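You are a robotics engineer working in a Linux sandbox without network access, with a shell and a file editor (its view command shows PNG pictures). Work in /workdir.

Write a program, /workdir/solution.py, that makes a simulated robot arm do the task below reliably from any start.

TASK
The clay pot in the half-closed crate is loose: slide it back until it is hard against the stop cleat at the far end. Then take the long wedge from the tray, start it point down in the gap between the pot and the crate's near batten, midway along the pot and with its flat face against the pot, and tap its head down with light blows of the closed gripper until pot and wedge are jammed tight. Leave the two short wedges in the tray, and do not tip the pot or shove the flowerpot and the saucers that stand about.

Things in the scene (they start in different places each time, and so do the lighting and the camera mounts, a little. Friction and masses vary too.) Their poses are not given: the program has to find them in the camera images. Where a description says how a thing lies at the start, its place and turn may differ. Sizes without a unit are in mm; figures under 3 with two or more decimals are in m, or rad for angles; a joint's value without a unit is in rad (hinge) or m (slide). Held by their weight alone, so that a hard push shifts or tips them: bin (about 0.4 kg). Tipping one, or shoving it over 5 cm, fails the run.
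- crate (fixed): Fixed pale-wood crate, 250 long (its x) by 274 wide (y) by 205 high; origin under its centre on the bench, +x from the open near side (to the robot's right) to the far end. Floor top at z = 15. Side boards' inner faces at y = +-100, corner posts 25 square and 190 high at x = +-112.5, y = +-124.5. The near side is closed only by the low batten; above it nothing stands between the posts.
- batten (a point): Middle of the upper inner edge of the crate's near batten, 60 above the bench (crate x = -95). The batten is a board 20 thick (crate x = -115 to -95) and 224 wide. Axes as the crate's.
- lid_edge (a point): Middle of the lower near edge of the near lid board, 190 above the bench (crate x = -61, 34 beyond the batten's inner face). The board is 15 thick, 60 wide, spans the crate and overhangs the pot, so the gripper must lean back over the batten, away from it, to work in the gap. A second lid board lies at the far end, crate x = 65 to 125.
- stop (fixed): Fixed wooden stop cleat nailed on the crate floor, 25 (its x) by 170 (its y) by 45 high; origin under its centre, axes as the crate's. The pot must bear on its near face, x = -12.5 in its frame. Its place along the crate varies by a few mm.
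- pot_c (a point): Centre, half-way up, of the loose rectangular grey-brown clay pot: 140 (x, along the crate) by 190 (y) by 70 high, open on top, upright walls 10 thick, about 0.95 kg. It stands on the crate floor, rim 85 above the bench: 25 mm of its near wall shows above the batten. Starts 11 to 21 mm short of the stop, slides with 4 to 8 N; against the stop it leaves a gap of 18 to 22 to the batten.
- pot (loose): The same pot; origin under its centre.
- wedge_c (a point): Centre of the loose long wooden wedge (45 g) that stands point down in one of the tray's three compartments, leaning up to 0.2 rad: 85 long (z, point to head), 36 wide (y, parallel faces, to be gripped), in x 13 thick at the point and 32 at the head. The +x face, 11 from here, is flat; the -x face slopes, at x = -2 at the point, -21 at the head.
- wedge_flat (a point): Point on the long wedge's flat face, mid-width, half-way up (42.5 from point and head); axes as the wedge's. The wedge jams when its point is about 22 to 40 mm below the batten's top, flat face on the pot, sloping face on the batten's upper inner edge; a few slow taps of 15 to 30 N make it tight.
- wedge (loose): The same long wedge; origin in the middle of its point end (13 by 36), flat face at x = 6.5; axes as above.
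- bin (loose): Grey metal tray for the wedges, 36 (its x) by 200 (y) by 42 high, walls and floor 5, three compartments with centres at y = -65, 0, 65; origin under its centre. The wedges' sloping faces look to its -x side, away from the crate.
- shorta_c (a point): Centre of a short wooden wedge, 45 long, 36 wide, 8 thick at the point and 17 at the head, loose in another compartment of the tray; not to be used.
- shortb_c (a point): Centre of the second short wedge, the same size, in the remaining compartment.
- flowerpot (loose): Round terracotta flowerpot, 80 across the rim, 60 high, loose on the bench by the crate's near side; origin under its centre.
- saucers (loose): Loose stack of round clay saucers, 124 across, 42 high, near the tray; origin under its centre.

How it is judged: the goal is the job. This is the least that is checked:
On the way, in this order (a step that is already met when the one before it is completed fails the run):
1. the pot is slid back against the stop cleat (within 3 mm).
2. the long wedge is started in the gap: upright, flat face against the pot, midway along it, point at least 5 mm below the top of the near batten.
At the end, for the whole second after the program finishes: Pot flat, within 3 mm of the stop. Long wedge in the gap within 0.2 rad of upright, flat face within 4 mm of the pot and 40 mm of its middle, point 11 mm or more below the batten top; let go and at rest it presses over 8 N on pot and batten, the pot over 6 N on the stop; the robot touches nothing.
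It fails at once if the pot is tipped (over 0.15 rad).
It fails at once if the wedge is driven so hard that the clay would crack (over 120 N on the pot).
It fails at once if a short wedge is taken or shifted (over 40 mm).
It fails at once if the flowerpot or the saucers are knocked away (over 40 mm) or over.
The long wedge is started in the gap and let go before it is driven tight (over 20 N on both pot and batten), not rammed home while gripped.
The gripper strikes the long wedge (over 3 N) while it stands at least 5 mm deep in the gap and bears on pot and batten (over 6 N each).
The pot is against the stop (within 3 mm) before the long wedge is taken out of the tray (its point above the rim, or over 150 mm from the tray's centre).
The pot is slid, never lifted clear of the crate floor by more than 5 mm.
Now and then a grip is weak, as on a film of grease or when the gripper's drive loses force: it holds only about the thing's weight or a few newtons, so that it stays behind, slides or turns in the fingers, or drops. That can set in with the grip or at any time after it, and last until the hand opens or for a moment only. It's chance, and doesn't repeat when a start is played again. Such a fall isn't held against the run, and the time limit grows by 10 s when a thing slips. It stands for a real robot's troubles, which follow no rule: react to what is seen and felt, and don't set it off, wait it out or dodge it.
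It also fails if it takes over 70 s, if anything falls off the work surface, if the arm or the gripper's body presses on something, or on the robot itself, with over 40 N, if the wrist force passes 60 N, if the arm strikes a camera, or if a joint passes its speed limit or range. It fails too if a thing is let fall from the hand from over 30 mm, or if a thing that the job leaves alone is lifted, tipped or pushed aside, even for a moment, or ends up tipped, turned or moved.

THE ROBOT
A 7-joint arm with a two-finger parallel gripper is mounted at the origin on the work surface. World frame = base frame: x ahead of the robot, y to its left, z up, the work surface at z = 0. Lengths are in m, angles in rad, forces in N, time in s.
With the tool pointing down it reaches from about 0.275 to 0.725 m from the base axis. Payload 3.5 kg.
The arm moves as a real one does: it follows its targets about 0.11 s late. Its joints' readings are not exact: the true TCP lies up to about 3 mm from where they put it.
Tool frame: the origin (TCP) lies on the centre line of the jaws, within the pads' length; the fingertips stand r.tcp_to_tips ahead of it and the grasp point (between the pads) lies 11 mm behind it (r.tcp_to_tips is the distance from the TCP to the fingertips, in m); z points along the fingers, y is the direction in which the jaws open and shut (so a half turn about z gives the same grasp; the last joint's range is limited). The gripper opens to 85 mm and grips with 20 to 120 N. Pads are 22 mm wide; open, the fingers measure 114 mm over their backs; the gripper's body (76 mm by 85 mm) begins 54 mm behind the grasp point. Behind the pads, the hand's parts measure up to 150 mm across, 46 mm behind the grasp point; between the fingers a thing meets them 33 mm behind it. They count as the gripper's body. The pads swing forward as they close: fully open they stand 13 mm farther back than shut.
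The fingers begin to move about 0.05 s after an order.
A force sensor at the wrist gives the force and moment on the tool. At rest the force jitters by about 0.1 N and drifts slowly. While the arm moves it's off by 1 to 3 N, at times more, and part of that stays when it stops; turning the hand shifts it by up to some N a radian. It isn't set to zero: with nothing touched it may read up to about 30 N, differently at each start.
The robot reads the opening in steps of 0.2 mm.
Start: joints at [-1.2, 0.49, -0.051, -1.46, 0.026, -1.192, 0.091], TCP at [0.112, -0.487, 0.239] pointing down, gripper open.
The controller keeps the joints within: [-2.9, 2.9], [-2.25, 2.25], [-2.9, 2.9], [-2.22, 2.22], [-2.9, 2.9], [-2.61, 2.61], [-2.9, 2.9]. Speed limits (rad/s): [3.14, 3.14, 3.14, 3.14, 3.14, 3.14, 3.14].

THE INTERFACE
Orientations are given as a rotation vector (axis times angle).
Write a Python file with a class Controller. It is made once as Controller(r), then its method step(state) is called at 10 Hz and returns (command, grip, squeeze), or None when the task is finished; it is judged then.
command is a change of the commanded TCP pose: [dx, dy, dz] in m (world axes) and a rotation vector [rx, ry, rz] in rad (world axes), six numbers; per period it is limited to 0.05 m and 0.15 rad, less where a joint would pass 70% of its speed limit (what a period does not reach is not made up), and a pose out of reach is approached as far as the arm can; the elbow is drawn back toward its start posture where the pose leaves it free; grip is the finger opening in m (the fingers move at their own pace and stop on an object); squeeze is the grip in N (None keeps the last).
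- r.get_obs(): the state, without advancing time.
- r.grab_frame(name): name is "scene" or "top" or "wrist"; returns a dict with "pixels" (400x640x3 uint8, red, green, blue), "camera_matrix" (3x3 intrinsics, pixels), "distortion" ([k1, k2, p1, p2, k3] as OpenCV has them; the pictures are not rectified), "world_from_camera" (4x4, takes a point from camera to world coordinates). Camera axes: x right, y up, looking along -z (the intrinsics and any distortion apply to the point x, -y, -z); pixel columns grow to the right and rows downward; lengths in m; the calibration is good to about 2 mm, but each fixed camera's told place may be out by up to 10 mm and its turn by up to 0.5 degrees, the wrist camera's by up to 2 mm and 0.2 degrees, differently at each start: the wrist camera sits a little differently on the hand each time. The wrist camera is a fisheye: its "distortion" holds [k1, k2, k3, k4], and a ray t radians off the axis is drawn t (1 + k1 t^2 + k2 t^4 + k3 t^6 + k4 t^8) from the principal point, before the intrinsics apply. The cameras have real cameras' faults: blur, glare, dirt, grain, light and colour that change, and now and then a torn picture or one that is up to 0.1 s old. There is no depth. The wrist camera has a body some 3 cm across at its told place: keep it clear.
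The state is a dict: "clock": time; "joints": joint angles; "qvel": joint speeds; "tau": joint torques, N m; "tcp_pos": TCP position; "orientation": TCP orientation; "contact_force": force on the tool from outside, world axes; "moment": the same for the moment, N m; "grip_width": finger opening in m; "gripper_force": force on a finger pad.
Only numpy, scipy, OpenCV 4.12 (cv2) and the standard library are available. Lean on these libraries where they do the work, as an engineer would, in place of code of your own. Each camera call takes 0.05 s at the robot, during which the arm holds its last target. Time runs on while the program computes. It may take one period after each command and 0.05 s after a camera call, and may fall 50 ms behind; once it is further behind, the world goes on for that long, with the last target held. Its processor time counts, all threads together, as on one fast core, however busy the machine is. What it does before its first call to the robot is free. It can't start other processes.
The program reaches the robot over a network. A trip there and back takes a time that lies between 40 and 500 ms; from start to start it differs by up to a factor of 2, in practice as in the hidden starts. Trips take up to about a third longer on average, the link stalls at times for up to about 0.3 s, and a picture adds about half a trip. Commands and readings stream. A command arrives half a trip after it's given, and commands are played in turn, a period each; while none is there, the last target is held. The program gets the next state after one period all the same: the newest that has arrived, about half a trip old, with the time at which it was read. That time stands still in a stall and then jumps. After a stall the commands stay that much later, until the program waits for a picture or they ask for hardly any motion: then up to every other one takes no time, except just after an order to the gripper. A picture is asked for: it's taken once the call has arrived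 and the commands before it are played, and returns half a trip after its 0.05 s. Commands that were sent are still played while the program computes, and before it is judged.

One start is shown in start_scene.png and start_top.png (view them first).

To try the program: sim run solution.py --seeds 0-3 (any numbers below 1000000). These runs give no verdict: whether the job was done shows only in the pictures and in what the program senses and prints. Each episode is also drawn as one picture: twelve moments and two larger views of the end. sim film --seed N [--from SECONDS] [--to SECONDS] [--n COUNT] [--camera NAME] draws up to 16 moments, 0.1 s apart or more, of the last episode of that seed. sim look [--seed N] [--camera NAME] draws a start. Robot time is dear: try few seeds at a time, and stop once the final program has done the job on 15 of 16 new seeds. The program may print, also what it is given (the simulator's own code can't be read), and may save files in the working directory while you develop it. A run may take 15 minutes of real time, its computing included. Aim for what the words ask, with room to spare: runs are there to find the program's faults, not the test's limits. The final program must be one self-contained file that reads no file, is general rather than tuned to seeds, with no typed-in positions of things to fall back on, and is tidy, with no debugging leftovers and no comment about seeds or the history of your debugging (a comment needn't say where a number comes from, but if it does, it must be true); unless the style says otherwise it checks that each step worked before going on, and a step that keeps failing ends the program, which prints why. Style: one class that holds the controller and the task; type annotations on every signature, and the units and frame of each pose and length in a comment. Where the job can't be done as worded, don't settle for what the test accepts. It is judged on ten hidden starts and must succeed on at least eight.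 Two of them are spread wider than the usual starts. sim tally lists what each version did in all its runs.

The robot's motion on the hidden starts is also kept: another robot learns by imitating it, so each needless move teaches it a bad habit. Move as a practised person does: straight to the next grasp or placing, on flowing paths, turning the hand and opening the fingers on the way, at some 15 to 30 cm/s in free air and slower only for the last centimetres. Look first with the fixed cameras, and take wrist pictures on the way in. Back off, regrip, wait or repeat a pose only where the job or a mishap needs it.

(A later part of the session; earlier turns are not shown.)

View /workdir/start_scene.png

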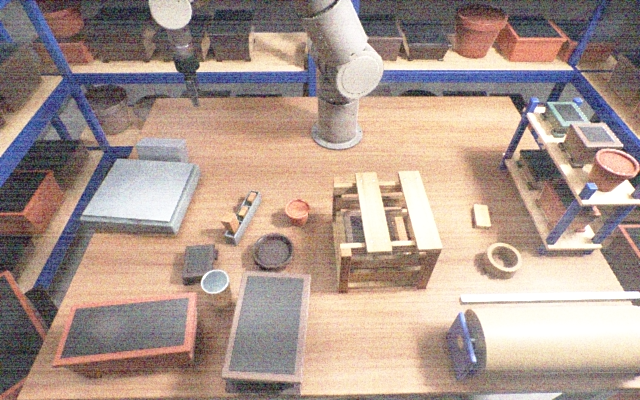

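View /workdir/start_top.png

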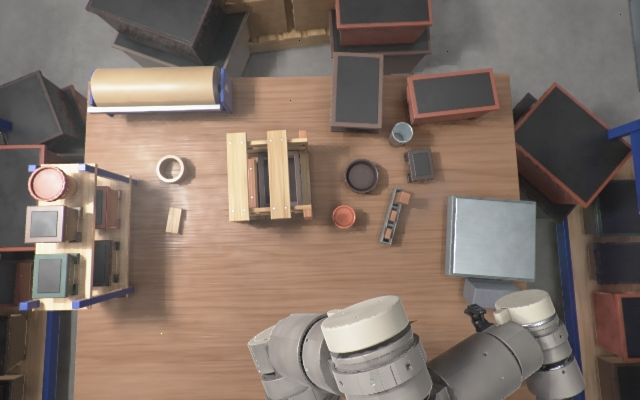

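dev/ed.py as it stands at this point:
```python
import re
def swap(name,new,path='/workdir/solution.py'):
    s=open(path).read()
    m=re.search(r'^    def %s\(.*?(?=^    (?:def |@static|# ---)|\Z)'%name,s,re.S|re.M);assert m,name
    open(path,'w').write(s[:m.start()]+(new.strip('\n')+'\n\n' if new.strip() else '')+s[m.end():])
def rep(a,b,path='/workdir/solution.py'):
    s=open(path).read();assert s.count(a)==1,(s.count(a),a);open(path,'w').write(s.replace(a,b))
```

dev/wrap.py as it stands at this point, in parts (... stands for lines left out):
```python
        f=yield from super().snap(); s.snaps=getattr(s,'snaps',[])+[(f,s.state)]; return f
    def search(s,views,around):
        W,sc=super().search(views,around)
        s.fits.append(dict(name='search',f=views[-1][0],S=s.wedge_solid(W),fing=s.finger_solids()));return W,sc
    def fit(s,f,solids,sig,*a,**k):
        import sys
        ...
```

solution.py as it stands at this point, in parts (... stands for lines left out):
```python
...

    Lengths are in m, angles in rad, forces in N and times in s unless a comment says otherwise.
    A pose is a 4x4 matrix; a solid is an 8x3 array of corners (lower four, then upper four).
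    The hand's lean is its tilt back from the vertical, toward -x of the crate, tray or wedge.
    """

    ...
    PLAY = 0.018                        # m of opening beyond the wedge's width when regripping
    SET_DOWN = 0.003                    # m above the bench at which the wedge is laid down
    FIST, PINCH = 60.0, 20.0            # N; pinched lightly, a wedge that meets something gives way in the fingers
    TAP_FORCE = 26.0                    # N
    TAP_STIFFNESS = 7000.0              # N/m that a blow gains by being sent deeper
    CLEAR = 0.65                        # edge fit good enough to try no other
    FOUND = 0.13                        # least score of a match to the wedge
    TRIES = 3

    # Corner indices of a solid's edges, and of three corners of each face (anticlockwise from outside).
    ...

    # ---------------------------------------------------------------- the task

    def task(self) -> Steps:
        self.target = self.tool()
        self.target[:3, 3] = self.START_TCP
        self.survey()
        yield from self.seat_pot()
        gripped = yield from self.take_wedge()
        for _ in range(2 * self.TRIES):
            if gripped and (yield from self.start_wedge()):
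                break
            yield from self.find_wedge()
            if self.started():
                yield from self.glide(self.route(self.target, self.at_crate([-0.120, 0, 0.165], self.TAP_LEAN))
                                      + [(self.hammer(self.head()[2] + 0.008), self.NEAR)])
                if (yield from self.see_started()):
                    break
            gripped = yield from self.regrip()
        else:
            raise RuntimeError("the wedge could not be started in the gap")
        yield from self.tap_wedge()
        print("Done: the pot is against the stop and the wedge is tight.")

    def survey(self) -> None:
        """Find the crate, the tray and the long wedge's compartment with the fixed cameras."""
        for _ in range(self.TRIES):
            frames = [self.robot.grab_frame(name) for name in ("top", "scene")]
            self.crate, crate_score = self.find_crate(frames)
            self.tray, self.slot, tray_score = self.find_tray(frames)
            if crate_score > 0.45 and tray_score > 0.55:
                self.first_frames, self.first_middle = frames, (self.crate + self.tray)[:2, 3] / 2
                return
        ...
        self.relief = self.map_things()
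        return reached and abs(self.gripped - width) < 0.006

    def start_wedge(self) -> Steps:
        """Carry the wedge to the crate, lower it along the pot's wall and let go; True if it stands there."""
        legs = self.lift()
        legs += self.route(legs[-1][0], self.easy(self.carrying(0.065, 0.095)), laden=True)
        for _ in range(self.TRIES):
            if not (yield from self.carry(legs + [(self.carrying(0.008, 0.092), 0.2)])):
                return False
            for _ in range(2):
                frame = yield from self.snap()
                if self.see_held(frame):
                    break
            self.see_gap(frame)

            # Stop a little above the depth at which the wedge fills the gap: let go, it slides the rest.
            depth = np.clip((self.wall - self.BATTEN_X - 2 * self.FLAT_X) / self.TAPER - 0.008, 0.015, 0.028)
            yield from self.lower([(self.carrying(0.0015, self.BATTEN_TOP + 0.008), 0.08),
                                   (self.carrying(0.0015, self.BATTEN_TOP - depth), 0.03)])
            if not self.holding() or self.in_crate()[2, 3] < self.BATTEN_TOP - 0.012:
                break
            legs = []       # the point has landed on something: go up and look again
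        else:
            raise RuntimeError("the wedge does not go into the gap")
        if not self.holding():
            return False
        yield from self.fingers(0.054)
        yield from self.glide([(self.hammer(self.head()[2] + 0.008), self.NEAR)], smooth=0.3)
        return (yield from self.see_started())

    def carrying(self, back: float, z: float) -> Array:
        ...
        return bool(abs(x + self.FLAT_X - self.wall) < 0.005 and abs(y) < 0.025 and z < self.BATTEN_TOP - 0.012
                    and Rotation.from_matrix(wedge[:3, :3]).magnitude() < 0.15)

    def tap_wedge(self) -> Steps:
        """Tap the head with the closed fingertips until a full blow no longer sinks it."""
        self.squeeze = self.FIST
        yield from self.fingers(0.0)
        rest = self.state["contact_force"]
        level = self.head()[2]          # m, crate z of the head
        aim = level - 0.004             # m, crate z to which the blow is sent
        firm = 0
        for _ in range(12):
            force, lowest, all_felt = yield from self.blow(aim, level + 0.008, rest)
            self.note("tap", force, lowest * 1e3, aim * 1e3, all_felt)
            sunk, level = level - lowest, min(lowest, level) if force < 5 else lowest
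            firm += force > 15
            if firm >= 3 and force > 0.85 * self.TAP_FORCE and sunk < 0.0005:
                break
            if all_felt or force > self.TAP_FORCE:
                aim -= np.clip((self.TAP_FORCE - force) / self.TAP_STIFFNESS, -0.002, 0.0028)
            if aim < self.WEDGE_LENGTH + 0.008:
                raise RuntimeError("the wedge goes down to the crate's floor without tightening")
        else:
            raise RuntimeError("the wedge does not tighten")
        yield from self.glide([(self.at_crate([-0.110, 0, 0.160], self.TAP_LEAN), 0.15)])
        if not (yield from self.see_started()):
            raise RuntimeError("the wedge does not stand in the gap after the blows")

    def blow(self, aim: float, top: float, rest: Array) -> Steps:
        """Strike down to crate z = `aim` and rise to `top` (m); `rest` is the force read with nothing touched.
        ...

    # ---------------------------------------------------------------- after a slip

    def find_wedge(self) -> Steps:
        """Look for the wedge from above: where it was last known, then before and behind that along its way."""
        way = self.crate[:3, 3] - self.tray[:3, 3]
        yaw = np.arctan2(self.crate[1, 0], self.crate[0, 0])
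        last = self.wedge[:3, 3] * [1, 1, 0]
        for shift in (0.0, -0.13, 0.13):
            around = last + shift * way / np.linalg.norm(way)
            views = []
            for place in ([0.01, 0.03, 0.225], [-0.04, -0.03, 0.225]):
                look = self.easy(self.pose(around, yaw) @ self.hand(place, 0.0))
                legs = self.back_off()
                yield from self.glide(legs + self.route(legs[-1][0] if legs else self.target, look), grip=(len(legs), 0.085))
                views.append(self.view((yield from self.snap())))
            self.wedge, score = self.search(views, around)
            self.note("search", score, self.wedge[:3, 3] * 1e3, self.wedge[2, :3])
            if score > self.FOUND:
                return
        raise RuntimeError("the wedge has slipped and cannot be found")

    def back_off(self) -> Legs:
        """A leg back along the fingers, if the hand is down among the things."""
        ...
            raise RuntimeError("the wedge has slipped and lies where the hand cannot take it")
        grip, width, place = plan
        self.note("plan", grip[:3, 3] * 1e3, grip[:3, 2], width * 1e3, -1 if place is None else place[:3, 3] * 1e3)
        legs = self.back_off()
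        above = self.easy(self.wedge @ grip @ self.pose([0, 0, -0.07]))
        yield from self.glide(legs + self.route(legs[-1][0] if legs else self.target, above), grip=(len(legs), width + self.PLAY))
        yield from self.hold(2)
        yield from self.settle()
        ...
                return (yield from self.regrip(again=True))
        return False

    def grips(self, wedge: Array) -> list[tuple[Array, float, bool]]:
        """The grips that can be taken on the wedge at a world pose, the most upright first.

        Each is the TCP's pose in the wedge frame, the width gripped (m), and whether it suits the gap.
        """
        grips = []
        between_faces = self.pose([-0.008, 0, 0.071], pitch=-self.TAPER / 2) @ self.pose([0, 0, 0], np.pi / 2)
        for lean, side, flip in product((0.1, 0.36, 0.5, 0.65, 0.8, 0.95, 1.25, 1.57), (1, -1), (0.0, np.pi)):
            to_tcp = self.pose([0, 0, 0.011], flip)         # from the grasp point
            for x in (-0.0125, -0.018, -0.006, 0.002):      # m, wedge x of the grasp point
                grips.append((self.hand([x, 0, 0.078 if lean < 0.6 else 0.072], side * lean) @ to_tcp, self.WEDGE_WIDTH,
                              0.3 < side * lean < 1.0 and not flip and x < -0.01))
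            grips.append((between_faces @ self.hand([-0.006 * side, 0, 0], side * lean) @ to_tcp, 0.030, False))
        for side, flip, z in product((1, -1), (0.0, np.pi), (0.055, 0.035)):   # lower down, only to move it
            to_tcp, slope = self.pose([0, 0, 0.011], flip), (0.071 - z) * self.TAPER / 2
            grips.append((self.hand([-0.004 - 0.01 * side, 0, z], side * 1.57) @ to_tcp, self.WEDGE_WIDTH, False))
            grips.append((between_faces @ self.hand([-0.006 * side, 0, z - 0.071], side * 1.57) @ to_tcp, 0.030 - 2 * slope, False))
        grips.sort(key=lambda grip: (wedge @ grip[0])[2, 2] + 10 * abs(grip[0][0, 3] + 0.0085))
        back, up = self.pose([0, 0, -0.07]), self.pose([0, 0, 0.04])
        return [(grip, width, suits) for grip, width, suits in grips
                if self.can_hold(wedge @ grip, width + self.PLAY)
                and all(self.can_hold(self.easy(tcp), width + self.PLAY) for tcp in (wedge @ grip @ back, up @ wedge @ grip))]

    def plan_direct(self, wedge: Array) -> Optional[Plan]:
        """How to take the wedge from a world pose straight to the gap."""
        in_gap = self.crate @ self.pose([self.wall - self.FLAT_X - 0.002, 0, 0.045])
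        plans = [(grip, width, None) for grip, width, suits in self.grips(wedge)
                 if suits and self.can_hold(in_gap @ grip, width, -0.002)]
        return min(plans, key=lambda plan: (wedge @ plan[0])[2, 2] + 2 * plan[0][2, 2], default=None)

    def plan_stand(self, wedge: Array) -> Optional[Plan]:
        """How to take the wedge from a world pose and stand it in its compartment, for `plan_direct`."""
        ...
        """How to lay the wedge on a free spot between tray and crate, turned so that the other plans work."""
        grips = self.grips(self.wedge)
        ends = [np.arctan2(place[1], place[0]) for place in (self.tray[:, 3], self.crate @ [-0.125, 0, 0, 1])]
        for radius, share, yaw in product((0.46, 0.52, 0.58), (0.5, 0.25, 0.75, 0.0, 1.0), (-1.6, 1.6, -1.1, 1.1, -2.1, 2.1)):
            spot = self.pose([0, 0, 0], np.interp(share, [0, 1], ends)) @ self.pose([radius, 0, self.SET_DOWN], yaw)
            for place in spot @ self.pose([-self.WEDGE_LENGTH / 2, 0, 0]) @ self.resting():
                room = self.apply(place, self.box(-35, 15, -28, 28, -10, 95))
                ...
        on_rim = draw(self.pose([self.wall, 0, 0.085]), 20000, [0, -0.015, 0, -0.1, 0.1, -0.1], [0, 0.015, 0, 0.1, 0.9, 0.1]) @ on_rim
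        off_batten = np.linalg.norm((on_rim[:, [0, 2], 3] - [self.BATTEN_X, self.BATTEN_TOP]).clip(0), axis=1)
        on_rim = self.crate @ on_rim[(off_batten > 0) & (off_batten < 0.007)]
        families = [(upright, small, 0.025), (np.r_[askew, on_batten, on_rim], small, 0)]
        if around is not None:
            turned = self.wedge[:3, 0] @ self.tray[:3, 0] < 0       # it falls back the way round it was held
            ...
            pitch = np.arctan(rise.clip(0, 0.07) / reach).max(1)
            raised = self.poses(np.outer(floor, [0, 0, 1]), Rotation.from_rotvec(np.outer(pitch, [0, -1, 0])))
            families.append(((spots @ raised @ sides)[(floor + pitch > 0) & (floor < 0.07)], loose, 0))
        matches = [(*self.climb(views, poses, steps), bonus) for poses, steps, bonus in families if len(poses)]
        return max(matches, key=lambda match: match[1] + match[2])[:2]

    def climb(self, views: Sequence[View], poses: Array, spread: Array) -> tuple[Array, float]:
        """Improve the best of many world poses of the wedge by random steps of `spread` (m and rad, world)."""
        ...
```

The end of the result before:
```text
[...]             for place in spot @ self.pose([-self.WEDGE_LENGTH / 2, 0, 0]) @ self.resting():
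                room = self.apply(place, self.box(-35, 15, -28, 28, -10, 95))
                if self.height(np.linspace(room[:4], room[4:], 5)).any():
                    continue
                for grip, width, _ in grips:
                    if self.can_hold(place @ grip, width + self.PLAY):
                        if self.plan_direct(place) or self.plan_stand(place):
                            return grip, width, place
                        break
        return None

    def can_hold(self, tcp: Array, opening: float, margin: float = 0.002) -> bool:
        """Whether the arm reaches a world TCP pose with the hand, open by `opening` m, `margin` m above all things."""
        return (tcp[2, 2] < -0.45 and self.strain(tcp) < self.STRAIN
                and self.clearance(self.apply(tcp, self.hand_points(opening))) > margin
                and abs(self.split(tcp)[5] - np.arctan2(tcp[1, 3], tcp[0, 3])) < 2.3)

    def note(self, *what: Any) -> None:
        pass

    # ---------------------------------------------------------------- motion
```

```bash
cd /workdir/dev; cat > p10.py <<'E'
from ed import *
import re
swap('note','')
s=open('/workdir/solution.py').read()
s=re.sub(r'^ +self\.note\(.*\n','',s,flags=re.M)
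open('/workdir/solution.py','w').write(s)
rep("crate_score > 0.45 and tray_score > 0.55","crate_score > 0.38 and tray_score > 0.45")
rep('''    The hand's lean is''','''    A place given with a frame (`at_crate`, `self.tray @ ...`, `draw(parent, ...)`) is in m in that frame.
    The hand's lean is''')
rep("    FOUND = 0.13                        # least score of a match to the wedge\n",
    "    FOUND, SURE = 0.16, 0.205           # scores of a match to the wedge: the least, and enough to seek no further\n")
rep("(upright, small, 0.025)","(upright, small, 0.035)")
rep('''        matches = [(*self.climb(views, poses, steps), bonus) for poses, steps, bonus in families if len(poses)]
        return max(matches, key=lambda match: match[1] + match[2])[:2]
''','''        matches = [(*self.climb(views, poses, steps), bonus) for poses, steps, bonus in families if len(poses)]
        return max(((pose, score + bonus) for pose, score, bonus in matches), key=lambda match: match[1])
''')
swap('task','''
    def task(self) -> Steps:
        """The whole job. After a slip the wedge is sought and taken up again."""
        self.target = self.tool()
        self.target[:3, 3] = self.START_TCP
        self.survey()
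        yield from self.seat_pot()
        gripped = yield from self.take_wedge()
        for _ in range(2 * self.TRIES):
            if gripped and (yield from self.start_wedge()):
                break
            yield from self.find_wedge()
            if self.started():
                legs = self.route(self.target, self.at_crate([-0.120, 0, 0.165], self.TAP_LEAN))
                yield from self.glide(legs + [(self.hammer(self.head()[2] + 0.015), self.NEAR)])
                if (yield from self.see_started()):
                    break
            gripped = yield from self.regrip()
        else:
            raise RuntimeError("the wedge could not be started in the gap")
        yield from self.tap_wedge()
        print("Done: the pot is against the stop and the wedge is tight.")
''')
swap('start_wedge','''
    def start_wedge(self) -> Steps:
        """Carry the wedge to the crate, lower it along the pot's wall and let go; True if it stands there."""
        legs = self.lift()
        legs += self.route(legs[-1][0], self.easy(self.carrying(0.065, 0.095)), laden=True)
        for _ in range(self.TRIES):
            if not (yield from self.carry(legs + [(self.carrying(0.008, 0.092), 0.2)])):
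                return False
            for _ in range(2):
                frame = yield from self.snap()
                if self.see_held(frame):
                    break
            self.see_gap(frame)

            # Stop a little above the depth (m) at which the wedge fills the gap: let go, it slides the rest.
            depth = np.clip((self.wall - self.BATTEN_X - 2 * self.FLAT_X) / self.TAPER - 0.008, 0.015, 0.028)
            yield from self.lower([(self.carrying(0.0015, self.BATTEN_TOP + 0.008), 0.08),
                                   (self.carrying(0.0015, self.BATTEN_TOP - depth), 0.03)])
            if not self.holding() or self.in_crate()[2, 3] < self.BATTEN_TOP - 0.012:
                break
            legs = []       # the point has landed on something: go up and look again
        else:
            raise RuntimeError("the wedge does not go into the gap")
        yield from self.fingers(0.054)
        yield from self.glide([(self.hammer(min(self.head()[2] + 0.006, 0.150)), self.NEAR)], smooth=0.3)
        return (yield from self.see_started())
''')
swap('tap_wedge','''
    def tap_wedge(self) -> Steps:
        """Tap the head with the closed fingertips until a full blow no longer sinks it."""
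        level = self.head()[2]          # m, crate z of the head
        aim = level - 0.004             # m, crate z to which the blow is sent
        self.grip, self.squeeze = 0.0, self.FIST
        yield from self.glide([(self.hammer(level + self.SWING), 0.05)], smooth=0.3)
        yield from self.fingers(0.0)
        rest, firm = self.state["contact_force"], 0
        for _ in range(12):
            force, lowest, all_felt = yield from self.blow(aim, level + self.SWING, rest)
            sunk, level = level - lowest, min(lowest, level) if force < 5 else lowest
            firm += force > 15
            if firm >= 3 and force > 0.85 * self.TAP_FORCE and sunk < 0.0005:
                break
            if all_felt or force > self.TAP_FORCE:
                aim -= np.clip((self.TAP_FORCE - force) / self.TAP_STIFFNESS, -0.002, 0.0028)
            if aim < self.WEDGE_LENGTH + 0.006:
                raise RuntimeError("the wedge goes down to the crate's floor without tightening")
        else:
            raise RuntimeError("the wedge does not tighten")
        yield from self.glide([(self.at_crate([-0.110, 0, 0.160], self.TAP_LEAN), 0.15)])
        if not (yield from self.see_started()):
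            raise RuntimeError("the wedge does not stand in the gap after the blows")
''')
rep("    TAP_FORCE =","    SWING = 0.008                       # m above the head from which a blow starts\n    TAP_FORCE =")
swap('find_wedge','''
    def find_wedge(self) -> Steps:
        """Look for the wedge from above: where it was last known, then before and behind that along its way."""
        way = self.crate[:3, 3] - self.tray[:3, 3]
        yaw = np.arctan2(self.crate[1, 0], self.crate[0, 0])
        matches = []
        for shift in (0.0, -0.13, 0.13):            # m along the way
            around = self.wedge[:3, 3] * [1, 1, 0] + shift * way / np.linalg.norm(way)      # m, world
            views = []
            for place in ([0.01, 0.03, 0.225], [-0.04, -0.03, 0.225]):      # m from there, crate axes
                yield from self.travel(self.easy(self.pose(around, yaw) @ self.hand(place, 0.0)), 0.085)
                views.append(self.view((yield from self.snap())))
            matches.append(self.search(views, around))
            if matches[-1][1] > self.SURE:
                break
        self.wedge, score = max(matches, key=lambda match: match[1])
        if score < self.FOUND:
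            raise RuntimeError("the wedge has slipped and cannot be found")
''')
swap('back_off','''
    def travel(self, goal: Array, opening: float) -> Steps:
        """Take the empty hand to a world TCP pose and an opening, m, first backing out if it is down low."""
        legs = [(self.easy(self.target @ self.pose([0, 0, -0.06])), 0.15)] if self.target[2, 3] < 0.15 else []
        yield from self.glide(legs + self.route(legs[0][0] if legs else self.target, goal), grip=(len(legs), opening))
''')
rep('''        legs = self.back_off()
        above = self.easy(self.wedge @ grip @ self.pose([0, 0, -0.07]))
        yield from self.glide(legs + self.route(legs[-1][0] if legs else self.target, above), grip=(len(legs), width + self.PLAY))
''','''        yield from self.travel(self.easy(self.wedge @ grip @ self.pose([0, 0, -0.07])), width + self.PLAY)
''')
swap('grips','''
    def grips(self, wedge: Array) -> list[tuple[Array, float, bool]]:
        """The grips that can be taken on the wedge at a world pose, the most upright first.

        Each is the TCP's pose in the wedge frame, the width gripped (m), and whether it suits the gap.
        """
        grips = []
        # Wedge frame: midway between the flat and the sloping face near the head, with y across them.
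        between = self.pose([-0.008, 0, 0.071], pitch=-self.TAPER / 2) @ self.pose([0, 0, 0], np.pi / 2)
        for side, flip in product((1, -1), (0.0, np.pi)):
            to_tcp = self.pose([0, 0, 0.011], flip)         # m from the grasp point
            for lean in (0.1, 0.36, 0.5, 0.65, 0.8, 0.95, 1.25, 1.57):
                for x in (-0.0125, -0.018, -0.006, 0.002):  # m, wedge x of the grasp point
                    grip = self.hand([x, 0, 0.078 if lean < 0.6 else 0.072], side * lean) @ to_tcp
                    grips.append((grip, self.WEDGE_WIDTH, 0.3 < side * lean < 1.0 and not flip and x < -0.01))
                grips.append((between @ self.hand([-0.006 * side, 0, 0], side * lean) @ to_tcp, 0.030, False))
            for down in (0.016, 0.036):                     # m toward the point: only good for moving the wedge
                grip = self.hand([-0.004 - 0.01 * side, 0, 0.071 - down], side * np.pi / 2) @ to_tcp
                grips.append((grip, self.WEDGE_WIDTH, False))
                grip = between @ self.hand([-0.006 * side, 0, -down], side * np.pi / 2) @ to_tcp
                grips.append((grip, 0.030 - down * self.TAPER, False))
        grips.sort(key=lambda grip: (wedge @ grip[0])[2, 2] + 10 * abs(grip[0][0, 3] - self.GRIP_TCP[0]))

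        def feasible(tcp: Array, opening: float) -> bool:
            """Whether the world TCP pose, the way in and the lift are all open to the hand (opening in m)."""
            ways = tcp @ self.pose([0, 0, -0.07]), self.pose([0, 0, 0.04]) @ tcp
            return self.can_hold(tcp, opening) and all(self.can_hold(self.easy(way), opening) for way in ways)

        return [grip for grip in grips if feasible(wedge @ grip[0], grip[1] + self.PLAY)]
''')
rep('''        for radius, share, yaw in product((0.46, 0.52, 0.58), (0.5, 0.25, 0.75, 0.0, 1.0), (-1.6, 1.6, -1.1, 1.1, -2.1, 2.1)):
''','''        radii = (0.46, 0.52, 0.58)      # m from the arm's base
        for radius, share, yaw in product(radii, (0.5, 0.25, 0.75, 0.0, 1.0), (-1.6, 1.6, -1.1, 1.1, -2.1, 2.1)):
''')
rep('''    def fit(s''','''    def blow(s,*a):
        o=yield from super().blow(*a); s.note('tap',o[0],o[1]*1e3,a[0]*1e3,o[2]); return o
    def settle(s):
        a=s.target; yield from super().settle(); s.note('SETTLE',s.offset(a,s.target)*1e3)
    def plan_direct(s,w):
        o=super().plan_direct(w)
        if o: s.note('direct',o[0][:3,2])
        return o
    def fit(s''','wrap.py')
rep("        s.fits.append(dict(name='search'","        s.note('search',sc,np.linalg.solve(s.crate,W)[:3,3]*1e3,W[2,:3])\n        s.fits.append(dict(name='search'","wrap.py")
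E
python3 p10.py; awk 'length>120{print FILENAME": "FNR": "$0}' ../solution.py; sed -n '/--- motion/,$p' ../solution.py
```

```text
../solution.py: 473:             if self.state["clock"] > before["clock"] and np.linalg.norm(self.state["tcp_pos"] - before["tcp_pos"]) < 5e-4:
../solution.py: 571:         return np.r_[tcp[:3, 3], tilt.as_rotvec()[:2], bearing + (np.arctan2(y, x) - bearing + np.pi) % (2 * np.pi) - np.pi]
../solution.py: 664:             cv2.circle(relief, np.int32((centre - self.MAP_CORNER) / self.MAP_CELL + 0.5), round(radius / self.MAP_CELL), top, -1)
../solution.py: 671:         cells = np.int32((points[..., :2] - self.MAP_CORNER) / self.MAP_CELL + 0.5).clip(0, np.array(self.relief.shape[::-1]) - 1)
../solution.py: 764:                 view = self.plan_view(frame, self.colours(frame), self.first_middle, half, top, cell) @ np.float32(weights)
../solution.py: 782:             parts = [self.box(-18, 18, -100, 100, 0, 42)] + [self.box(-11, 6, y - 18, y + 18, 42, 50) for y in (-65, 0, 65)]
../solution.py: 918:         on_rim = draw(self.pose([self.wall, 0, 0.085]), 20000, [0, -0.015, 0, -0.1, 0.1, -0.1], [0, 0.015, 0, 0.1, 0.9, 0.1]) @ on_rim
../solution.py: 944:             return np.mean([self.wedge_scores(frame, maps[sharpness], depth, poses) for frame, maps, depth in views], axis=0)
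    # ---------------------------------------------------------------- motion

    def command(self, goal: Array) -> Array:
        """The command that takes the TCP's target to the world pose `goal`."""
        turn = Rotation.from_matrix(goal[:3, :3] @ self.target[:3, :3].T).as_rotvec()
        change = np.r_[goal[:3, 3] - self.target[:3, 3], turn]
        self.target = goal
        return change

    def hold(self, periods: int) -> Steps:
        for _ in range(periods):
            yield np.zeros(6)

    def glide(self, legs: Legs, smooth: float = 0.5, grip: Optional[tuple[int, float]] = None) -> Steps:
        """Flow through the legs, blending them over `smooth` s.

        `grip` is (leg, opening in m): the fingers get their order as that leg begins.
        """
        knots = np.array([self.target] + [pose for pose, _ in legs])
        places, turns = knots[:, :3, 3], Rotation.from_matrix(knots[:, :3, :3])
        lengths = np.maximum(np.linalg.norm(np.diff(places, axis=0), axis=1),
                             (turns[1:] * turns[:-1].inv()).magnitude() * self.TURN_RADIUS)
        times = np.r_[0, np.cumsum(lengths / [speed for _, speed in legs] + 1e-6)]
        turning, weights = Slerp(times, turns), np.hanning(27)[1:-1]
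        for t in np.arange(1, np.ceil((times[-1] + 0.9 * smooth) / self.PERIOD)) * self.PERIOD:
            if grip and t - smooth / 2 >= times[grip[0]]:
                self.grip = grip[1]
            window = np.linspace(t - smooth, t, len(weights)).clip(0, times[-1])
            place = [np.average(np.interp(window, times, axis), weights=weights) for axis in places.T]
            yield self.command(self.poses(np.array([place]), turning(window).mean(weights))[0])
        yield self.command(legs[-1][0])

    def route(self, start: Array, goal: Array, laden: bool = False) -> Legs:
        """Legs between world TCP poses: straight, or arched over the things in the way if they must be."""
        first, last = self.split(start), self.split(goal)
        points = self.hand_points(self.state["grip_width"] if laden else 0.085)
        if laden:
            points = np.r_[points, self.wedge_solid(self.held)[0]]
        for arch in (0.0, 0.05, 0.10, 0.15):
            path = [self.easy(self.join(first + (last - first) * u + [0, 0, arch * np.sin(np.pi * u) ** 0.5, 0, 0, 0]))
                    for u in np.arange(1, 10) / 10]
            if all(self.clearance(self.apply(tcp, points)) > 0.01 for tcp in path):
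                break
        return [(tcp, self.FAST) for tcp in path + [goal]]

    def settle(self) -> Steps:
        """Wait until the hand is at its target or stands still; in that case the target is moved to the hand."""
        for _ in range(10):
            before = self.state
            if self.arrived():
                return
            yield np.zeros(6)
            if self.state["clock"] > before["clock"] and np.linalg.norm(self.state["tcp_pos"] - before["tcp_pos"]) < 5e-4:
                break
        self.target = self.tool()

    def arrived(self) -> bool:
        error = self.offset(self.target, self.tool())
        return bool(np.linalg.norm(error[:3]) < 0.004 and np.linalg.norm(error[3:]) < 0.02)

    def creep(self, goal: Array, speed: float, felt: Callable[[], bool]) -> Steps:
        """Go straight toward a world TCP pose at `speed` m/s, on fresh readings only; True once `felt`."""
        start = self.target
        change = self.offset(start, goal)
        periods = int(np.ceil(np.linalg.norm(change[:3]) / speed / self.PERIOD))
        for i in range(1, periods + 4):
            if felt():
                return True
            clock = self.state["clock"]
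            yield self.command(self.moved(start, change * min(i / periods, 1)))
            while self.state["clock"] == clock:
                yield np.zeros(6)
        return felt()

    def watch(self, motion: Steps, fine: Callable[[], bool]) -> Steps:
        """Play a motion while `fine` holds; True if it ran to its end."""
        before = self.target
        for command in motion:
            if not fine():
                self.target = before
                return False
            before = self.target
            yield command
        return fine()

    def fingers(self, opening: float) -> Steps:
        """Order an opening, m, and wait until the fingers reach it or stop on something."""
        self.grip, first = opening, self.state["grip_width"]
        for _ in range(15):
            before = self.state
            yield np.zeros(6)
            width = self.state["grip_width"]
            still = self.state["clock"] > before["clock"] and abs(width - before["grip_width"]) < 0.0005
            if abs(width - opening) < 0.008 or (width < first - 0.003 and (still or self.state["gripper_force"] > 15)):
                return

    def holding(self) -> bool:
        return abs(self.state["grip_width"] - self.gripped) < 0.004

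    # ---------------------------------------------------------------- poses

    @staticmethod
    def pose(place: Sequence[float], yaw: float = 0.0, pitch: float = 0.0, roll: float = 0.0) -> Array:
        """Pose at `place`, m, turned about z, the new y and the new x."""
        pose = np.eye(4)
        pose[:3, :3] = Rotation.from_euler("ZYX", [yaw, pitch, roll]).as_matrix()
        pose[:3, 3] = place
        return pose

    @staticmethod
    def poses(places: Array, turns: Rotation) -> Array:
        """A stack of poses from places, m, and rotations."""
        poses = np.tile(np.eye(4), (len(places), 1, 1))
        poses[:, :3, :3], poses[:, :3, 3] = turns.as_matrix(), places
        return poses

    @staticmethod
    def apply(pose: Array, points: Array) -> Array:
        return points @ pose[:3, :3].T + pose[:3, 3]

    @staticmethod
    def offset(start: Array, goal: Array) -> Array:
        """Shift (m) and rotation vector from one pose to another, in their parent's axes."""
        return np.r_[goal[:3, 3] - start[:3, 3], Rotation.from_matrix(goal[:3, :3] @ start[:3, :3].T).as_rotvec()]

    @staticmethod
    def moved(start: Array, offset: Array) -> Array:
        """The pose that lies `offset` from `start`."""
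        pose = start.copy()
        pose[:3, :3] = Rotation.from_rotvec(offset[3:]).as_matrix() @ start[:3, :3]
        pose[:3, 3] += offset[:3]
        return pose

    def tool(self) -> Array:
        """The TCP's measured pose, world."""
        return self.moved(np.eye(4), np.r_[self.state["tcp_pos"], self.state["orientation"]])

    def hand(self, place: Sequence[float], lean: float) -> Array:
        """TCP pose in a thing's frame: at `place`, m, jaws along its y, camera on its -x side."""
        return self.pose(place, pitch=np.pi - lean)

    @staticmethod
    def split(tcp: Array) -> Array:
        """A world TCP pose as place (m), tilt from pointing down (rotation vector x, y) and yaw.

        The yaw is counted the way round that the last joint can follow: within a half turn of the TCP's bearing.
        """
        tilt = Rotation.align_vectors([tcp[:3, 2]], [[0, 0, -1]])[0]
        x, y, _ = tilt.inv().apply(tcp[:3, 0])
        bearing = np.arctan2(tcp[1, 3], tcp[0, 3])
        return np.r_[tcp[:3, 3], tilt.as_rotvec()[:2], bearing + (np.arctan2(y, x) - bearing + np.pi) % (2 * np.pi) - np.pi]

    def join(self, parts: Array) -> Array:
        """The inverse of `split`."""
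        return self.moved(self.pose(parts[:3], parts[5], roll=np.pi), np.r_[0, 0, 0, parts[3:5], 0])

    def strain(self, tcp: Array) -> float:
        """How far, m, the wrist lies outside the arm's easy reach for a world TCP pose; negative inside."""
        reach = float(np.linalg.norm(tcp[:3, 3] - self.HAND_LENGTH * tcp[:3, 2] - self.SHOULDER))
        return max(self.EASY_REACH[0] - reach, (reach - self.EASY_REACH[1]) / 2)

    def easy(self, tcp: Array, most: float = 0.2, strain: float = 0.0) -> Array:
        """A world TCP pose, tilted sideways by up to `most` to bring it within `strain` m of easy reach."""
        for tilt in np.linspace(0, most, 11):
            best = min((tcp @ self.pose([0, 0, 0], roll=side * tilt) for side in (-1, 1)), key=self.strain)
            if self.strain(best) <= strain:
                break
        return best

    def at_crate(self, place: Sequence[float], lean: float) -> Array:
        """TCP pose, world, at `place` (m, crate frame)."""
        return self.easy(self.crate @ self.hand(place, lean))

    def fingertip_at(self, place: Sequence[float], lean: float, leading: bool) -> Array:
        """TCP pose, world, with the closed fingertips' leading or lower edge at `place` (m, crate frame)."""
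        tcp = self.at_crate([self.BATTEN_X, 0, 0.12], lean)
        edge = [-self.PAD_HALF_WIDTH if leading else self.PAD_HALF_WIDTH, 0, self.robot.tcp_to_tips]
        tcp[:3, 3] = self.apply(self.crate, np.array(place)) - tcp[:3, :3] @ edge
        return tcp

    # ---------------------------------------------------------------- shapes

    @staticmethod
    def box(x0: float, x1: float, y0: float, y1: float, z0: float, z1: float) -> Array:
        """A solid, m, from its bounds in mm."""
        return np.array([[x, y, z] for z in (z0, z1) for x, y in ((x0, y0), (x1, y0), (x1, y1), (x0, y1))]) / 1000

    def wedge_solid(self, pose: Array) -> Array:
        solid = self.box(-6.5, 6.5, -18, 18, 0, 85)
        solid[[4, 7], 0] -= self.TAPER * self.WEDGE_LENGTH
        return self.apply(pose, solid[None])

    def resting(self) -> Array:
        """The wedge's four poses lying on the plane z = 0, its point at the origin and its head toward +x."""
        slope = np.arctan(self.TAPER)
        return np.array([self.pose([0, 0, self.FLAT_X], pitch=np.pi / 2),
                         self.pose([0, 0, self.FLAT_X * np.cos(slope)], np.pi, slope - np.pi / 2),
                         self.pose([0, 0, self.WEDGE_WIDTH / 2], np.pi / 2, roll=np.pi / 2),
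                         self.pose([0, 0, self.WEDGE_WIDTH / 2], -np.pi / 2, roll=-np.pi / 2)])

    def crate_solids(self, pose: Array, wall: float) -> Array:
        """Floor, batten, near posts and the pot, whose near wall is at crate x = `wall`."""
        return self.apply(pose, np.array([
            self.box(-125, 125, -112, 112, 0, 15), self.box(-115, -95, -112, 112, 15, 60),
            self.box(-125, -100, 112, 137, 0, 190), self.box(-125, -100, -137, -112, 0, 190),
            self.box(0, 140, -95, 95, 15, 85) + [wall, 0, 0]]))

    def tray_solids(self, pose: Array) -> Array:
        """The tray's two long walls."""
        return self.apply(pose, np.array([self.box(-18, -13, -100, 100, 0, 42), self.box(13, 18, -100, 100, 0, 42)]))

    def finger_solids(self) -> Array:
        """The fingers and their links, world."""
        w = self.state["grip_width"] * 500      # mm from the tool's centre line to a pad
        return self.apply(self.tool(), np.array([
            self.box(-12, 12, w, w + 14, -46, 8), self.box(-12, 12, -w - 14, -w, -46, 8),
            self.box(-19, 19, w - 3, 65, -80, -46), self.box(-19, 19, -65, 3 - w, -80, -46)]))

    @staticmethod
    def hand_points(opening: float) -> Array:
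        """Points, m, tool frame, on the pads, links, body, camera and wrist."""
        w = opening * 500       # mm from the tool's centre line to a pad
        return np.array([*product((-11, 0, 11), (-w - 14, -w, w, w + 14), (6, -15, -35)),
                         *product((-19, 19), (-70, -45, 45, 70), (-55, -80)),
                         *product((-38, 0, 38), (-42, -14, 14, 42), (-65, -110, -150)),
                         *product((60, 95), (-41, -5), (-118, -152)),
                         *product((-50, 0, 50), (-50, 0, 50), (-200, -270)),
                         *product((-90, 0, 90), (-90, 0, 90), (-350,))]) / 1000

    def clearance(self, points: Array) -> float:
        """Least height, m, of world points above the bench and the known things."""
        return float((points[:, 2] - self.height(points)).min())

    def map_things(self) -> Array:
        """Height map, m, of the crate, the tray, the flowerpot and the saucers; rows along world y."""
        shorts = [self.box(-12, 8, y - 24, y + 24, 0, 51) for y in (-65, 0, 65) if y != 65 * self.slot]
        tray = [self.box(-18, 18, y - 2.5, y + 2.5, 0, 42) for y in (-97.5, -32.5, 32.5, 97.5)]
        crate = [self.box(-115, 125, 100, 112, 0, 190), self.box(-115, 125, -112, -100, 0, 190),
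                 self.box(-61, 125, -137, 137, 0, 205)]
        solids = np.r_[self.tray_solids(self.tray), self.apply(self.tray, np.array(shorts + tray)),
                       self.crate_solids(self.crate, self.wall), self.apply(self.crate, np.array(crate))]
        relief = np.zeros((800, 520), np.float32)
        for centre, radius, top in self.find_discs():
            cv2.circle(relief, np.int32((centre - self.MAP_CORNER) / self.MAP_CELL + 0.5), round(radius / self.MAP_CELL), top, -1)
        for solid in sorted(solids, key=lambda solid: solid[4, 2]):
            cv2.fillConvexPoly(relief, np.int32((solid[4:, :2] - self.MAP_CORNER) / self.MAP_CELL + 0.5), solid[4, 2])
        return relief

    def height(self, points: Array) -> Array:
        """The height map's values, m, under world points."""
        cells = np.int32((points[..., :2] - self.MAP_CORNER) / self.MAP_CELL + 0.5).clip(0, np.array(self.relief.shape[::-1]) - 1)
        return self.relief[cells[..., 1], cells[..., 0]]

    # ---------------------------------------------------------------- fixed cameras

    @staticmethod
    def project(frame: Frame, points: Array) -> Array:
        """Pixels (column, row) of world points, m."""
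        camera, lens, intrinsics = frame["world_from_camera"], frame["distortion"], frame["camera_matrix"]
        rays = ((points - camera[:3, 3]) @ camera[:3, :3] * [1, -1, -1]).reshape(-1, 3)
< truncated lines 269-463 >
...    self.crate, self.wall = self.crate @ self.pose(p[:3]), self.wall + p[3]

    def see_started(self) -> Steps:
        """Look at the wedge by the gap; True if it stands in it."""
        for _ in range(2):
            frame = yield from self.snap()
            found, score = self.search([self.view(frame)], None)
            if score > self.FOUND:
                self.wedge = found
            if score > self.FOUND and self.started():
                break
        else:
            return False
        y, z = self.in_crate()[1:3, 3]

        def wedge(p: Array) -> Array:
            return self.crate @ self.pose(p[:3] + p[3:6] + [self.wall - self.FLAT_X, y, z], *p[6:])

        def solids(p: Array) -> Array:
            return np.r_[self.crate_solids(self.crate @ self.pose(p[:3]), self.wall), self.wedge_solid(wedge(p))]

        p, _ = self.fit(frame, solids, [0.001, 0.001, 0.001, 0.001, 0.002, 0.004, 0.02, 0.02, 0.05], reaches=(12, 5))
        self.wedge = wedge(p)
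        return self.started()

    def search(self, views: Sequence[View], around: Optional[Array]) -> tuple[Array, float]:
        """World pose and score of the best match to the long wedge in wrist pictures.

        It is sought by the gap and, if `around` (m, world) is given, in the tray and on the bench about there.
        """
        def draw(parent: Array, n: int, low: Sequence[float], high: Sequence[float]) -> Array:
            """n world poses between bounds on x, y, z (m), yaw, pitch and roll in the parent's frame."""
            drawn = self.rng.uniform(low, high, (n, 6))
            return parent @ self.poses(drawn[:, :3], Rotation.from_euler("ZYX", drawn[:, 3:]))

        # Each family: the poses to start from, the steps to try (m and rad, world), a bonus for being likely.
        small = np.array([0.0004, 0.0004, 0.0008, 0, 0, 0])
        level, loose = np.array([0.004, 0.004, 0, 0, 0, 0.1]), np.array([0.004, 0.004, 0.004, 0.1, 0.1, 0.1])
        gap = self.crate @ self.pose([self.wall - self.FLAT_X, 0, 0])
        upright = draw(gap, 4000, [-0.002, -0.012, 0.016, 0, 0, -0.09], [0.002, 0.012, 0.046, 0, 0, 0.09])
        askew = draw(gap, 4000, [-0.001, -0.03, 0.025, 0, 0, -0.7], [0.001, 0.03, 0.05, 0, 0, 0.7])
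        on_batten = draw(self.crate, 2000, [-0.112, -0.015, 0.06, -0.15, 0, 0], [-0.094, 0.015, 0.06, 0.15, 0, 0])
        on_rim = draw(np.eye(4), 20000, [-self.FLAT_X, 0, -0.05, 0, 0, 0], [-self.FLAT_X, 0, -0.022, 0, 0, 0])
        on_rim = draw(self.pose([self.wall, 0, 0.085]), 20000, [0, -0.015, 0, -0.1, 0.1, -0.1], [0, 0.015, 0, 0.1, 0.9, 0.1]) @ on_rim
        off_batten = np.linalg.norm((on_rim[:, [0, 2], 3] - [self.BATTEN_X, self.BATTEN_TOP]).clip(0), axis=1)
        on_rim = self.crate @ on_rim[(off_batten > 0) & (off_batten < 0.007)]
        families = [(upright, small, 0.035), (np.r_[askew, on_batten, on_rim], small, 0)]
        if around is not None:
            turned = self.wedge[:3, 0] @ self.tray[:3, 0] < 0       # it falls back the way round it was held
            slot = self.tray @ self.pose([0, self.slot * self.SLOT_PITCH, 0.006], np.pi * turned)
            families.append((draw(slot, 4000, [-0.008, -0.012, 0, -0.1, -0.13, 0], [0.008, 0.012, 0, 0.1, 0.35, 0]),
                             loose * [0.3, 0.3, 0, 0.2, 0.2, 0.2], 0.03))
            spots = draw(self.pose([*around[:2], 0]), 100000, [-0.2, -0.2, 0, -np.pi, 0, 0], [0.2, 0.2, 0, np.pi, 0, 0])
            sides = self.resting()[self.rng.integers(4, size=len(spots))]
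            families.append((spots @ sides, level, 0.03))

            # Where a thing is in the way, the wedge leans on it or lies in it.
            reach = np.arange(1, 10) * 0.008
            floor = self.height(spots[:, :3, 3])
            rise = self.height(spots[:, None, :3, 3] + spots[:, None, :3, 0] * reach[:, None]) - floor[:, None]
            pitch = np.arctan(rise.clip(0, 0.07) / reach).max(1)
            raised = self.poses(np.outer(floor, [0, 0, 1]), Rotation.from_rotvec(np.outer(pitch, [0, -1, 0])))
            families.append(((spots @ raised @ sides)[(floor + pitch > 0) & (floor < 0.07)], loose, 0))
        matches = [(*self.climb(views, poses, steps), bonus) for poses, steps, bonus in families if len(poses)]
        return max(((pose, score + bonus) for pose, score, bonus in matches), key=lambda match: match[1])

    def climb(self, views: Sequence[View], poses: Array, spread: Array) -> tuple[Array, float]:
        """Improve the best of many world poses of the wedge by random steps of `spread` (m and rad, world)."""
        def rate(poses: Array, sharpness: int) -> Array:
            return np.mean([self.wedge_scores(frame, maps[sharpness], depth, poses) for frame, maps, depth in views], axis=0)

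        scores = np.concatenate([rate(poses[i:i + 10000], 0) for i in range(0, len(poses), 10000)])
        kept = min(len(poses) // 80, 800)
        for i in range(9):
            poses = poses[np.argsort(-scores)[:max(int(kept * 0.65 ** i), 4)]]
            steps = self.rng.normal(size=(len(poses), min(8 + 6 * i, 40), 6)) * spread * 0.78 ** i
            steps[:, 0] = 0
            middle = (poses @ [0, 0, self.WEDGE_LENGTH / 2, 1])[:, None, :3]
            moves = self.poses(steps[..., :3].reshape(-1, 3), Rotation.from_rotvec(steps[..., 3:].reshape(-1, 3)))
            moves = moves.reshape(len(poses), -1, 4, 4)
            moves[..., :3, 3] += middle - (moves[..., :3, :3] @ middle[..., None])[..., 0]
            tries = moves @ poses[:, None]
            scores = rate(tries.reshape(-1, 4, 4), i // 3).reshape(len(poses), -1)
            poses, scores = tries[np.arange(len(poses)), scores.argmax(1)], scores.max(1)
        return poses[scores.argmax()], float(scores.max())

    def wedge_scores(self, frame: Frame, edges: Array, depth: Array, poses: Array) -> Array:
        """For each world pose, how far the contrast along the wedge's visible edges is above the ordinary."""
        solid, eye = self.wedge_solid(np.eye(4))[0], frame["world_from_camera"][:3, 3]
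        corners = solid @ poses[:, :3, :3].transpose(0, 2, 1) + poses[:, None, :3, 3]
        a, b, c = solid[self.FACES.T]
        normals = np.cross(b - a, c - a)
        facing = ((eye - poses[:, None, :3, 3]) @ poses[:, :3, :3])[:, 0] @ normals.T > (a * normals).sum(1)
        spots = np.dstack([self.project(frame, corners), np.linalg.norm(corners - eye, axis=-1)]).astype(np.float32)
        first, run = spots[:, self.EDGES[:, 0]], spots[:, self.EDGES[:, 1]] - spots[:, self.EDGES[:, 0]]
        bins = np.int32(np.round(np.arctan2(run[..., 1], run[..., 0]) / np.pi * len(edges))) % len(edges)
        weights = facing[:, self.EDGE_FACES].any(2) * np.sqrt(np.hypot(run[..., 0], run[..., 1]))
        total = np.zeros(bins.shape, np.float32)
        for share in (0.14, 0.38, 0.62, 0.86):
            column, row, distance = np.moveaxis(first + share * run, -1, 0)
            column = np.int32(column.clip(0, depth.shape[1] - 1) + 0.5)
            row = np.int32(row.clip(0, depth.shape[0] - 1) + 0.5)
            total += edges[bins, row, column] * (distance < depth[row, column] + 0.008)
        contrast = total / 4
        return ((contrast - contrast ** 2) * weights).sum(1) / weights.sum(1).clip(1)    # a missing edge weighs most

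    def colours(self, frame: Frame) -> Array:
        """The picture as log brightness and two colour differences."""
        opponent = np.float32([[0.4, 0.4, 0.2], [1.6, -1.6, 0], [0, 1.3, -1.3]])
        return cv2.transform(np.log(cv2.GaussianBlur(frame["pixels"].astype(np.float32), (0, 0), 0.7) + 20), opponent)

    def view(self, frame: Frame) -> View:
        return frame, self.edge_maps(frame), self.depth_map(frame)

    def edge_maps(self, frame: Frame) -> Array:
        """Edge contrast above the ordinary, indexed by sharpness (3), edge direction (12), row and column."""
        image = self.colours(frame)
        gx, gy = cv2.Sobel(image, -1, 1, 0, scale=0.25), cv2.Sobel(image, -1, 0, 1, scale=0.25)
        contrasts = []
        for angle in np.arange(12) * np.pi / 12:
            line = np.zeros((9, 9), np.float32)
            for t in np.arange(-4, 5, 1):
                line[round(4 + t * np.sin(angle)), round(4 + t * np.cos(angle))] += 1 / 9
            slope = cv2.filter2D(cv2.addWeighted(gy, np.cos(angle), gx, -np.sin(angle), 0), -1, line)
            contrasts.append(cv2.sqrt(cv2.transform(slope * slope, np.ones((1, 3)))))
        grain = 3 * np.median(np.array(contrasts)[:, ::8, ::8]) + 0.01
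        maps = np.empty((3, 12, *image.shape[:2]), np.float32)
        for i, contrast in enumerate(contrasts):
            contrast /= contrast + np.float32(grain)
            contrast -= 0.5 * cv2.blur(contrast, (21, 21)) + 0.15
            maps[0, i] = cv2.blur(cv2.dilate(contrast, np.ones((5, 5))), (7, 7))
            maps[1, i] = cv2.blur(cv2.dilate(contrast, np.ones((3, 3))), (3, 3))
            maps[2, i] = contrast
        return maps

    def depth_map(self, frame: Frame) -> Array:
        """Distance, m, from the wrist camera to the known things at each pixel; 0 on the fingers and the border."""
        camera, (rows, columns) = frame["world_from_camera"], frame["pixels"].shape[:2]
        pixels = np.dstack(np.meshgrid(np.arange(2.0, columns, 5), np.arange(2.0, rows, 5)))
        flat = cv2.fisheye.undistortPoints(pixels.reshape(-1, 1, 2), frame["camera_matrix"], frame["distortion"])[:, 0]
        rays = np.c_[flat, np.ones(len(flat))] * [1, -1, -1] @ camera[:3, :3].T
        rays /= np.linalg.norm(rays, axis=1, keepdims=True)
        depth = np.ones(len(rays))
        for z in np.arange(0, min(0.21, camera[2, 3]), 0.004):
            distance = (z - camera[2, 3]) / np.minimum(rays[:, 2], -0.05)
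            hit = self.height(camera[:3, 3] + rays * distance[:, None]) >= z
            depth[hit] = distance[hit]
        depth[self.hidden(camera[:3, 3], camera[:3, 3] + rays * 0.3, self.finger_solids())] = 0
        depth = cv2.resize(cv2.dilate(depth.reshape(pixels.shape[:2]), np.ones((3, 3))), (columns, rows),
                           interpolation=cv2.INTER_NEAREST)
        depth[[0, -1]] = depth[:, [0, -1]] = 0
        return depth

    def hidden(self, eye: Array, points: Array, solids: Array) -> Array:
        """Which of the points a solid hides from `eye` (all in m, world)."""
        a, b, c = (solids[:, self.FACES[:, i]] for i in range(3))
        normals = np.cross(b - a, c - a)
        normals /= np.linalg.norm(normals, axis=-1, keepdims=True)
        slope = np.einsum("pk,sfk->psf", points - eye, normals) + 1e-12
        crossing = (((a - eye) * normals).sum(-1) - 3e-4) / slope
        enter, leave = np.where(slope < 0, crossing, 0).max(-1), np.where(slope > 0, crossing, 1).min(-1)
        return (enter < np.minimum(leave, 1)).any(1)

    def fit(self, frame: Frame, solids: Callable[[Array], Array], sigma: Sequence[float],
            reaches: Sequence[int] = (40, 12, 5)) -> tuple[Array, Array]:
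        """Fit the edges of the world `solids(p)` to a wrist picture; p is about 0, give or take `sigma`.

        Returns p and, for each solid, how clearly its visible edges show (0 to 1).
        """
        image = self.colours(frame)
        eye, sigma = frame["world_from_camera"][:3, 3], np.array(sigma)
        fingers = self.finger_solids()
        z, grain = np.zeros(len(sigma)), None       # z is p in units of sigma
        for reach in reaches:                       # pixels searched on each side of an edge
            # Cut the edges into pieces of about 16 pixels and keep the visible ones.
            shapes = solids(z * sigma)
            ends = shapes[:, self.EDGES].reshape(-1, 2, 3)
            span = (np.linalg.norm(ends[:, 1] - ends[:, 0], axis=1) / np.linalg.norm(ends.mean(1) - eye, axis=1)
                    * frame["camera_matrix"][0, 0])
            count = np.round(span / 16).astype(int)
            edge = np.repeat(np.arange(len(count)), count)
            share = np.concatenate([(np.arange(n) + 0.5) / max(n, 1) for n in count])

            def points(shapes: Array, slide: float = 0.0) -> Array:
                first, last = shapes[:, self.EDGES].reshape(-1, 2, 3)[edge].transpose(1, 0, 2)
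                return first + (last - first) * (share + slide / count[edge])[:, None]

            middle = self.project(frame, points(shapes))
            keep = (middle > 6).all(1) & (middle < np.array(image.shape[1::-1]) - 7).all(1)
            keep &= ~self.hidden(eye, points(shapes), np.r_[shapes, fingers])
            edge, share, middle = edge[keep], share[keep], middle[keep]
            if len(edge) < 4:
                return z * sigma, np.zeros(len(shapes))
            along = self.project(frame, points(shapes, 0.4)) - self.project(frame, points(shapes, -0.4))
            across = along[:, ::-1] * [1, -1] / np.linalg.norm(along, axis=1, keepdims=True)
            jacobian = np.float32([((self.project(frame, points(solids((z + d) * sigma))) - middle) * across).sum(1)
                                   for d in 0.05 * np.eye(len(z))]) / 0.05

            # Colour contrast across each piece, in half-pixel steps.
            steps = np.arange(-reach - 1, reach + 1.1, 0.5)
            grid = (middle[:, None, None] + along[:, None, None] * np.linspace(-0.5, 0.5, 7)[:, None, None]
                    + across[:, None, None] * steps[:, None]).astype(np.float32)
            colour = cv2.remap(image, grid.reshape(-1, len(steps), 2), None, cv2.INTER_LINEAR,
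                               borderMode=cv2.BORDER_REPLICATE).reshape(len(edge), 7, len(steps), 3).mean(1)
            contrast = np.linalg.norm(colour[:, 4:] - colour[:, :-4], axis=-1)
            grain = grain or 3 * np.median(contrast) + 0.01
            contrast /= contrast + grain
            contrast[:, [0, -1]] = 0.25

            # Random search that narrows round by round.
            rows = np.arange(len(edge)) * contrast.shape[1]
            width = np.minimum(1.2, reach / (1.5 if reach > 20 else 3) / np.sqrt((jacobian ** 2).mean(1) + 1e-9))
            tries = np.zeros((1, len(z)))
            for i in range(7):
                blurred = gaussian_filter1d(contrast, max(reach / 8 * 0.6 ** i, 0.7), axis=1, mode="nearest")
                n = (800 if i else 3000) if reach > 20 else 400
                tries = np.r_[tries, tries[self.rng.integers(len(tries), size=n)]
                              + self.rng.normal(size=(n, len(z))) * width * (0.4 * 0.6 ** (i - 1) if i else 1)]
                cells = rows + np.int32(np.clip(2 * (np.float32(tries) @ jacobian + reach) + 0.5, 0, 4 * reach))
                order = np.argsort(0.3 * ((z + tries) ** 2).sum(1) - blurred.ravel()[cells].sum(1))
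                tries = tries[order[:max(40 >> i, 4)]]
            z = z + tries[0]
        owner = edge // len(self.EDGES)
        seen = (np.bincount(owner, contrast.ravel()[cells[order[0]]], len(shapes))
                / np.maximum(np.bincount(owner, minlength=len(shapes)), 1))
        return z * sigma, seen
```

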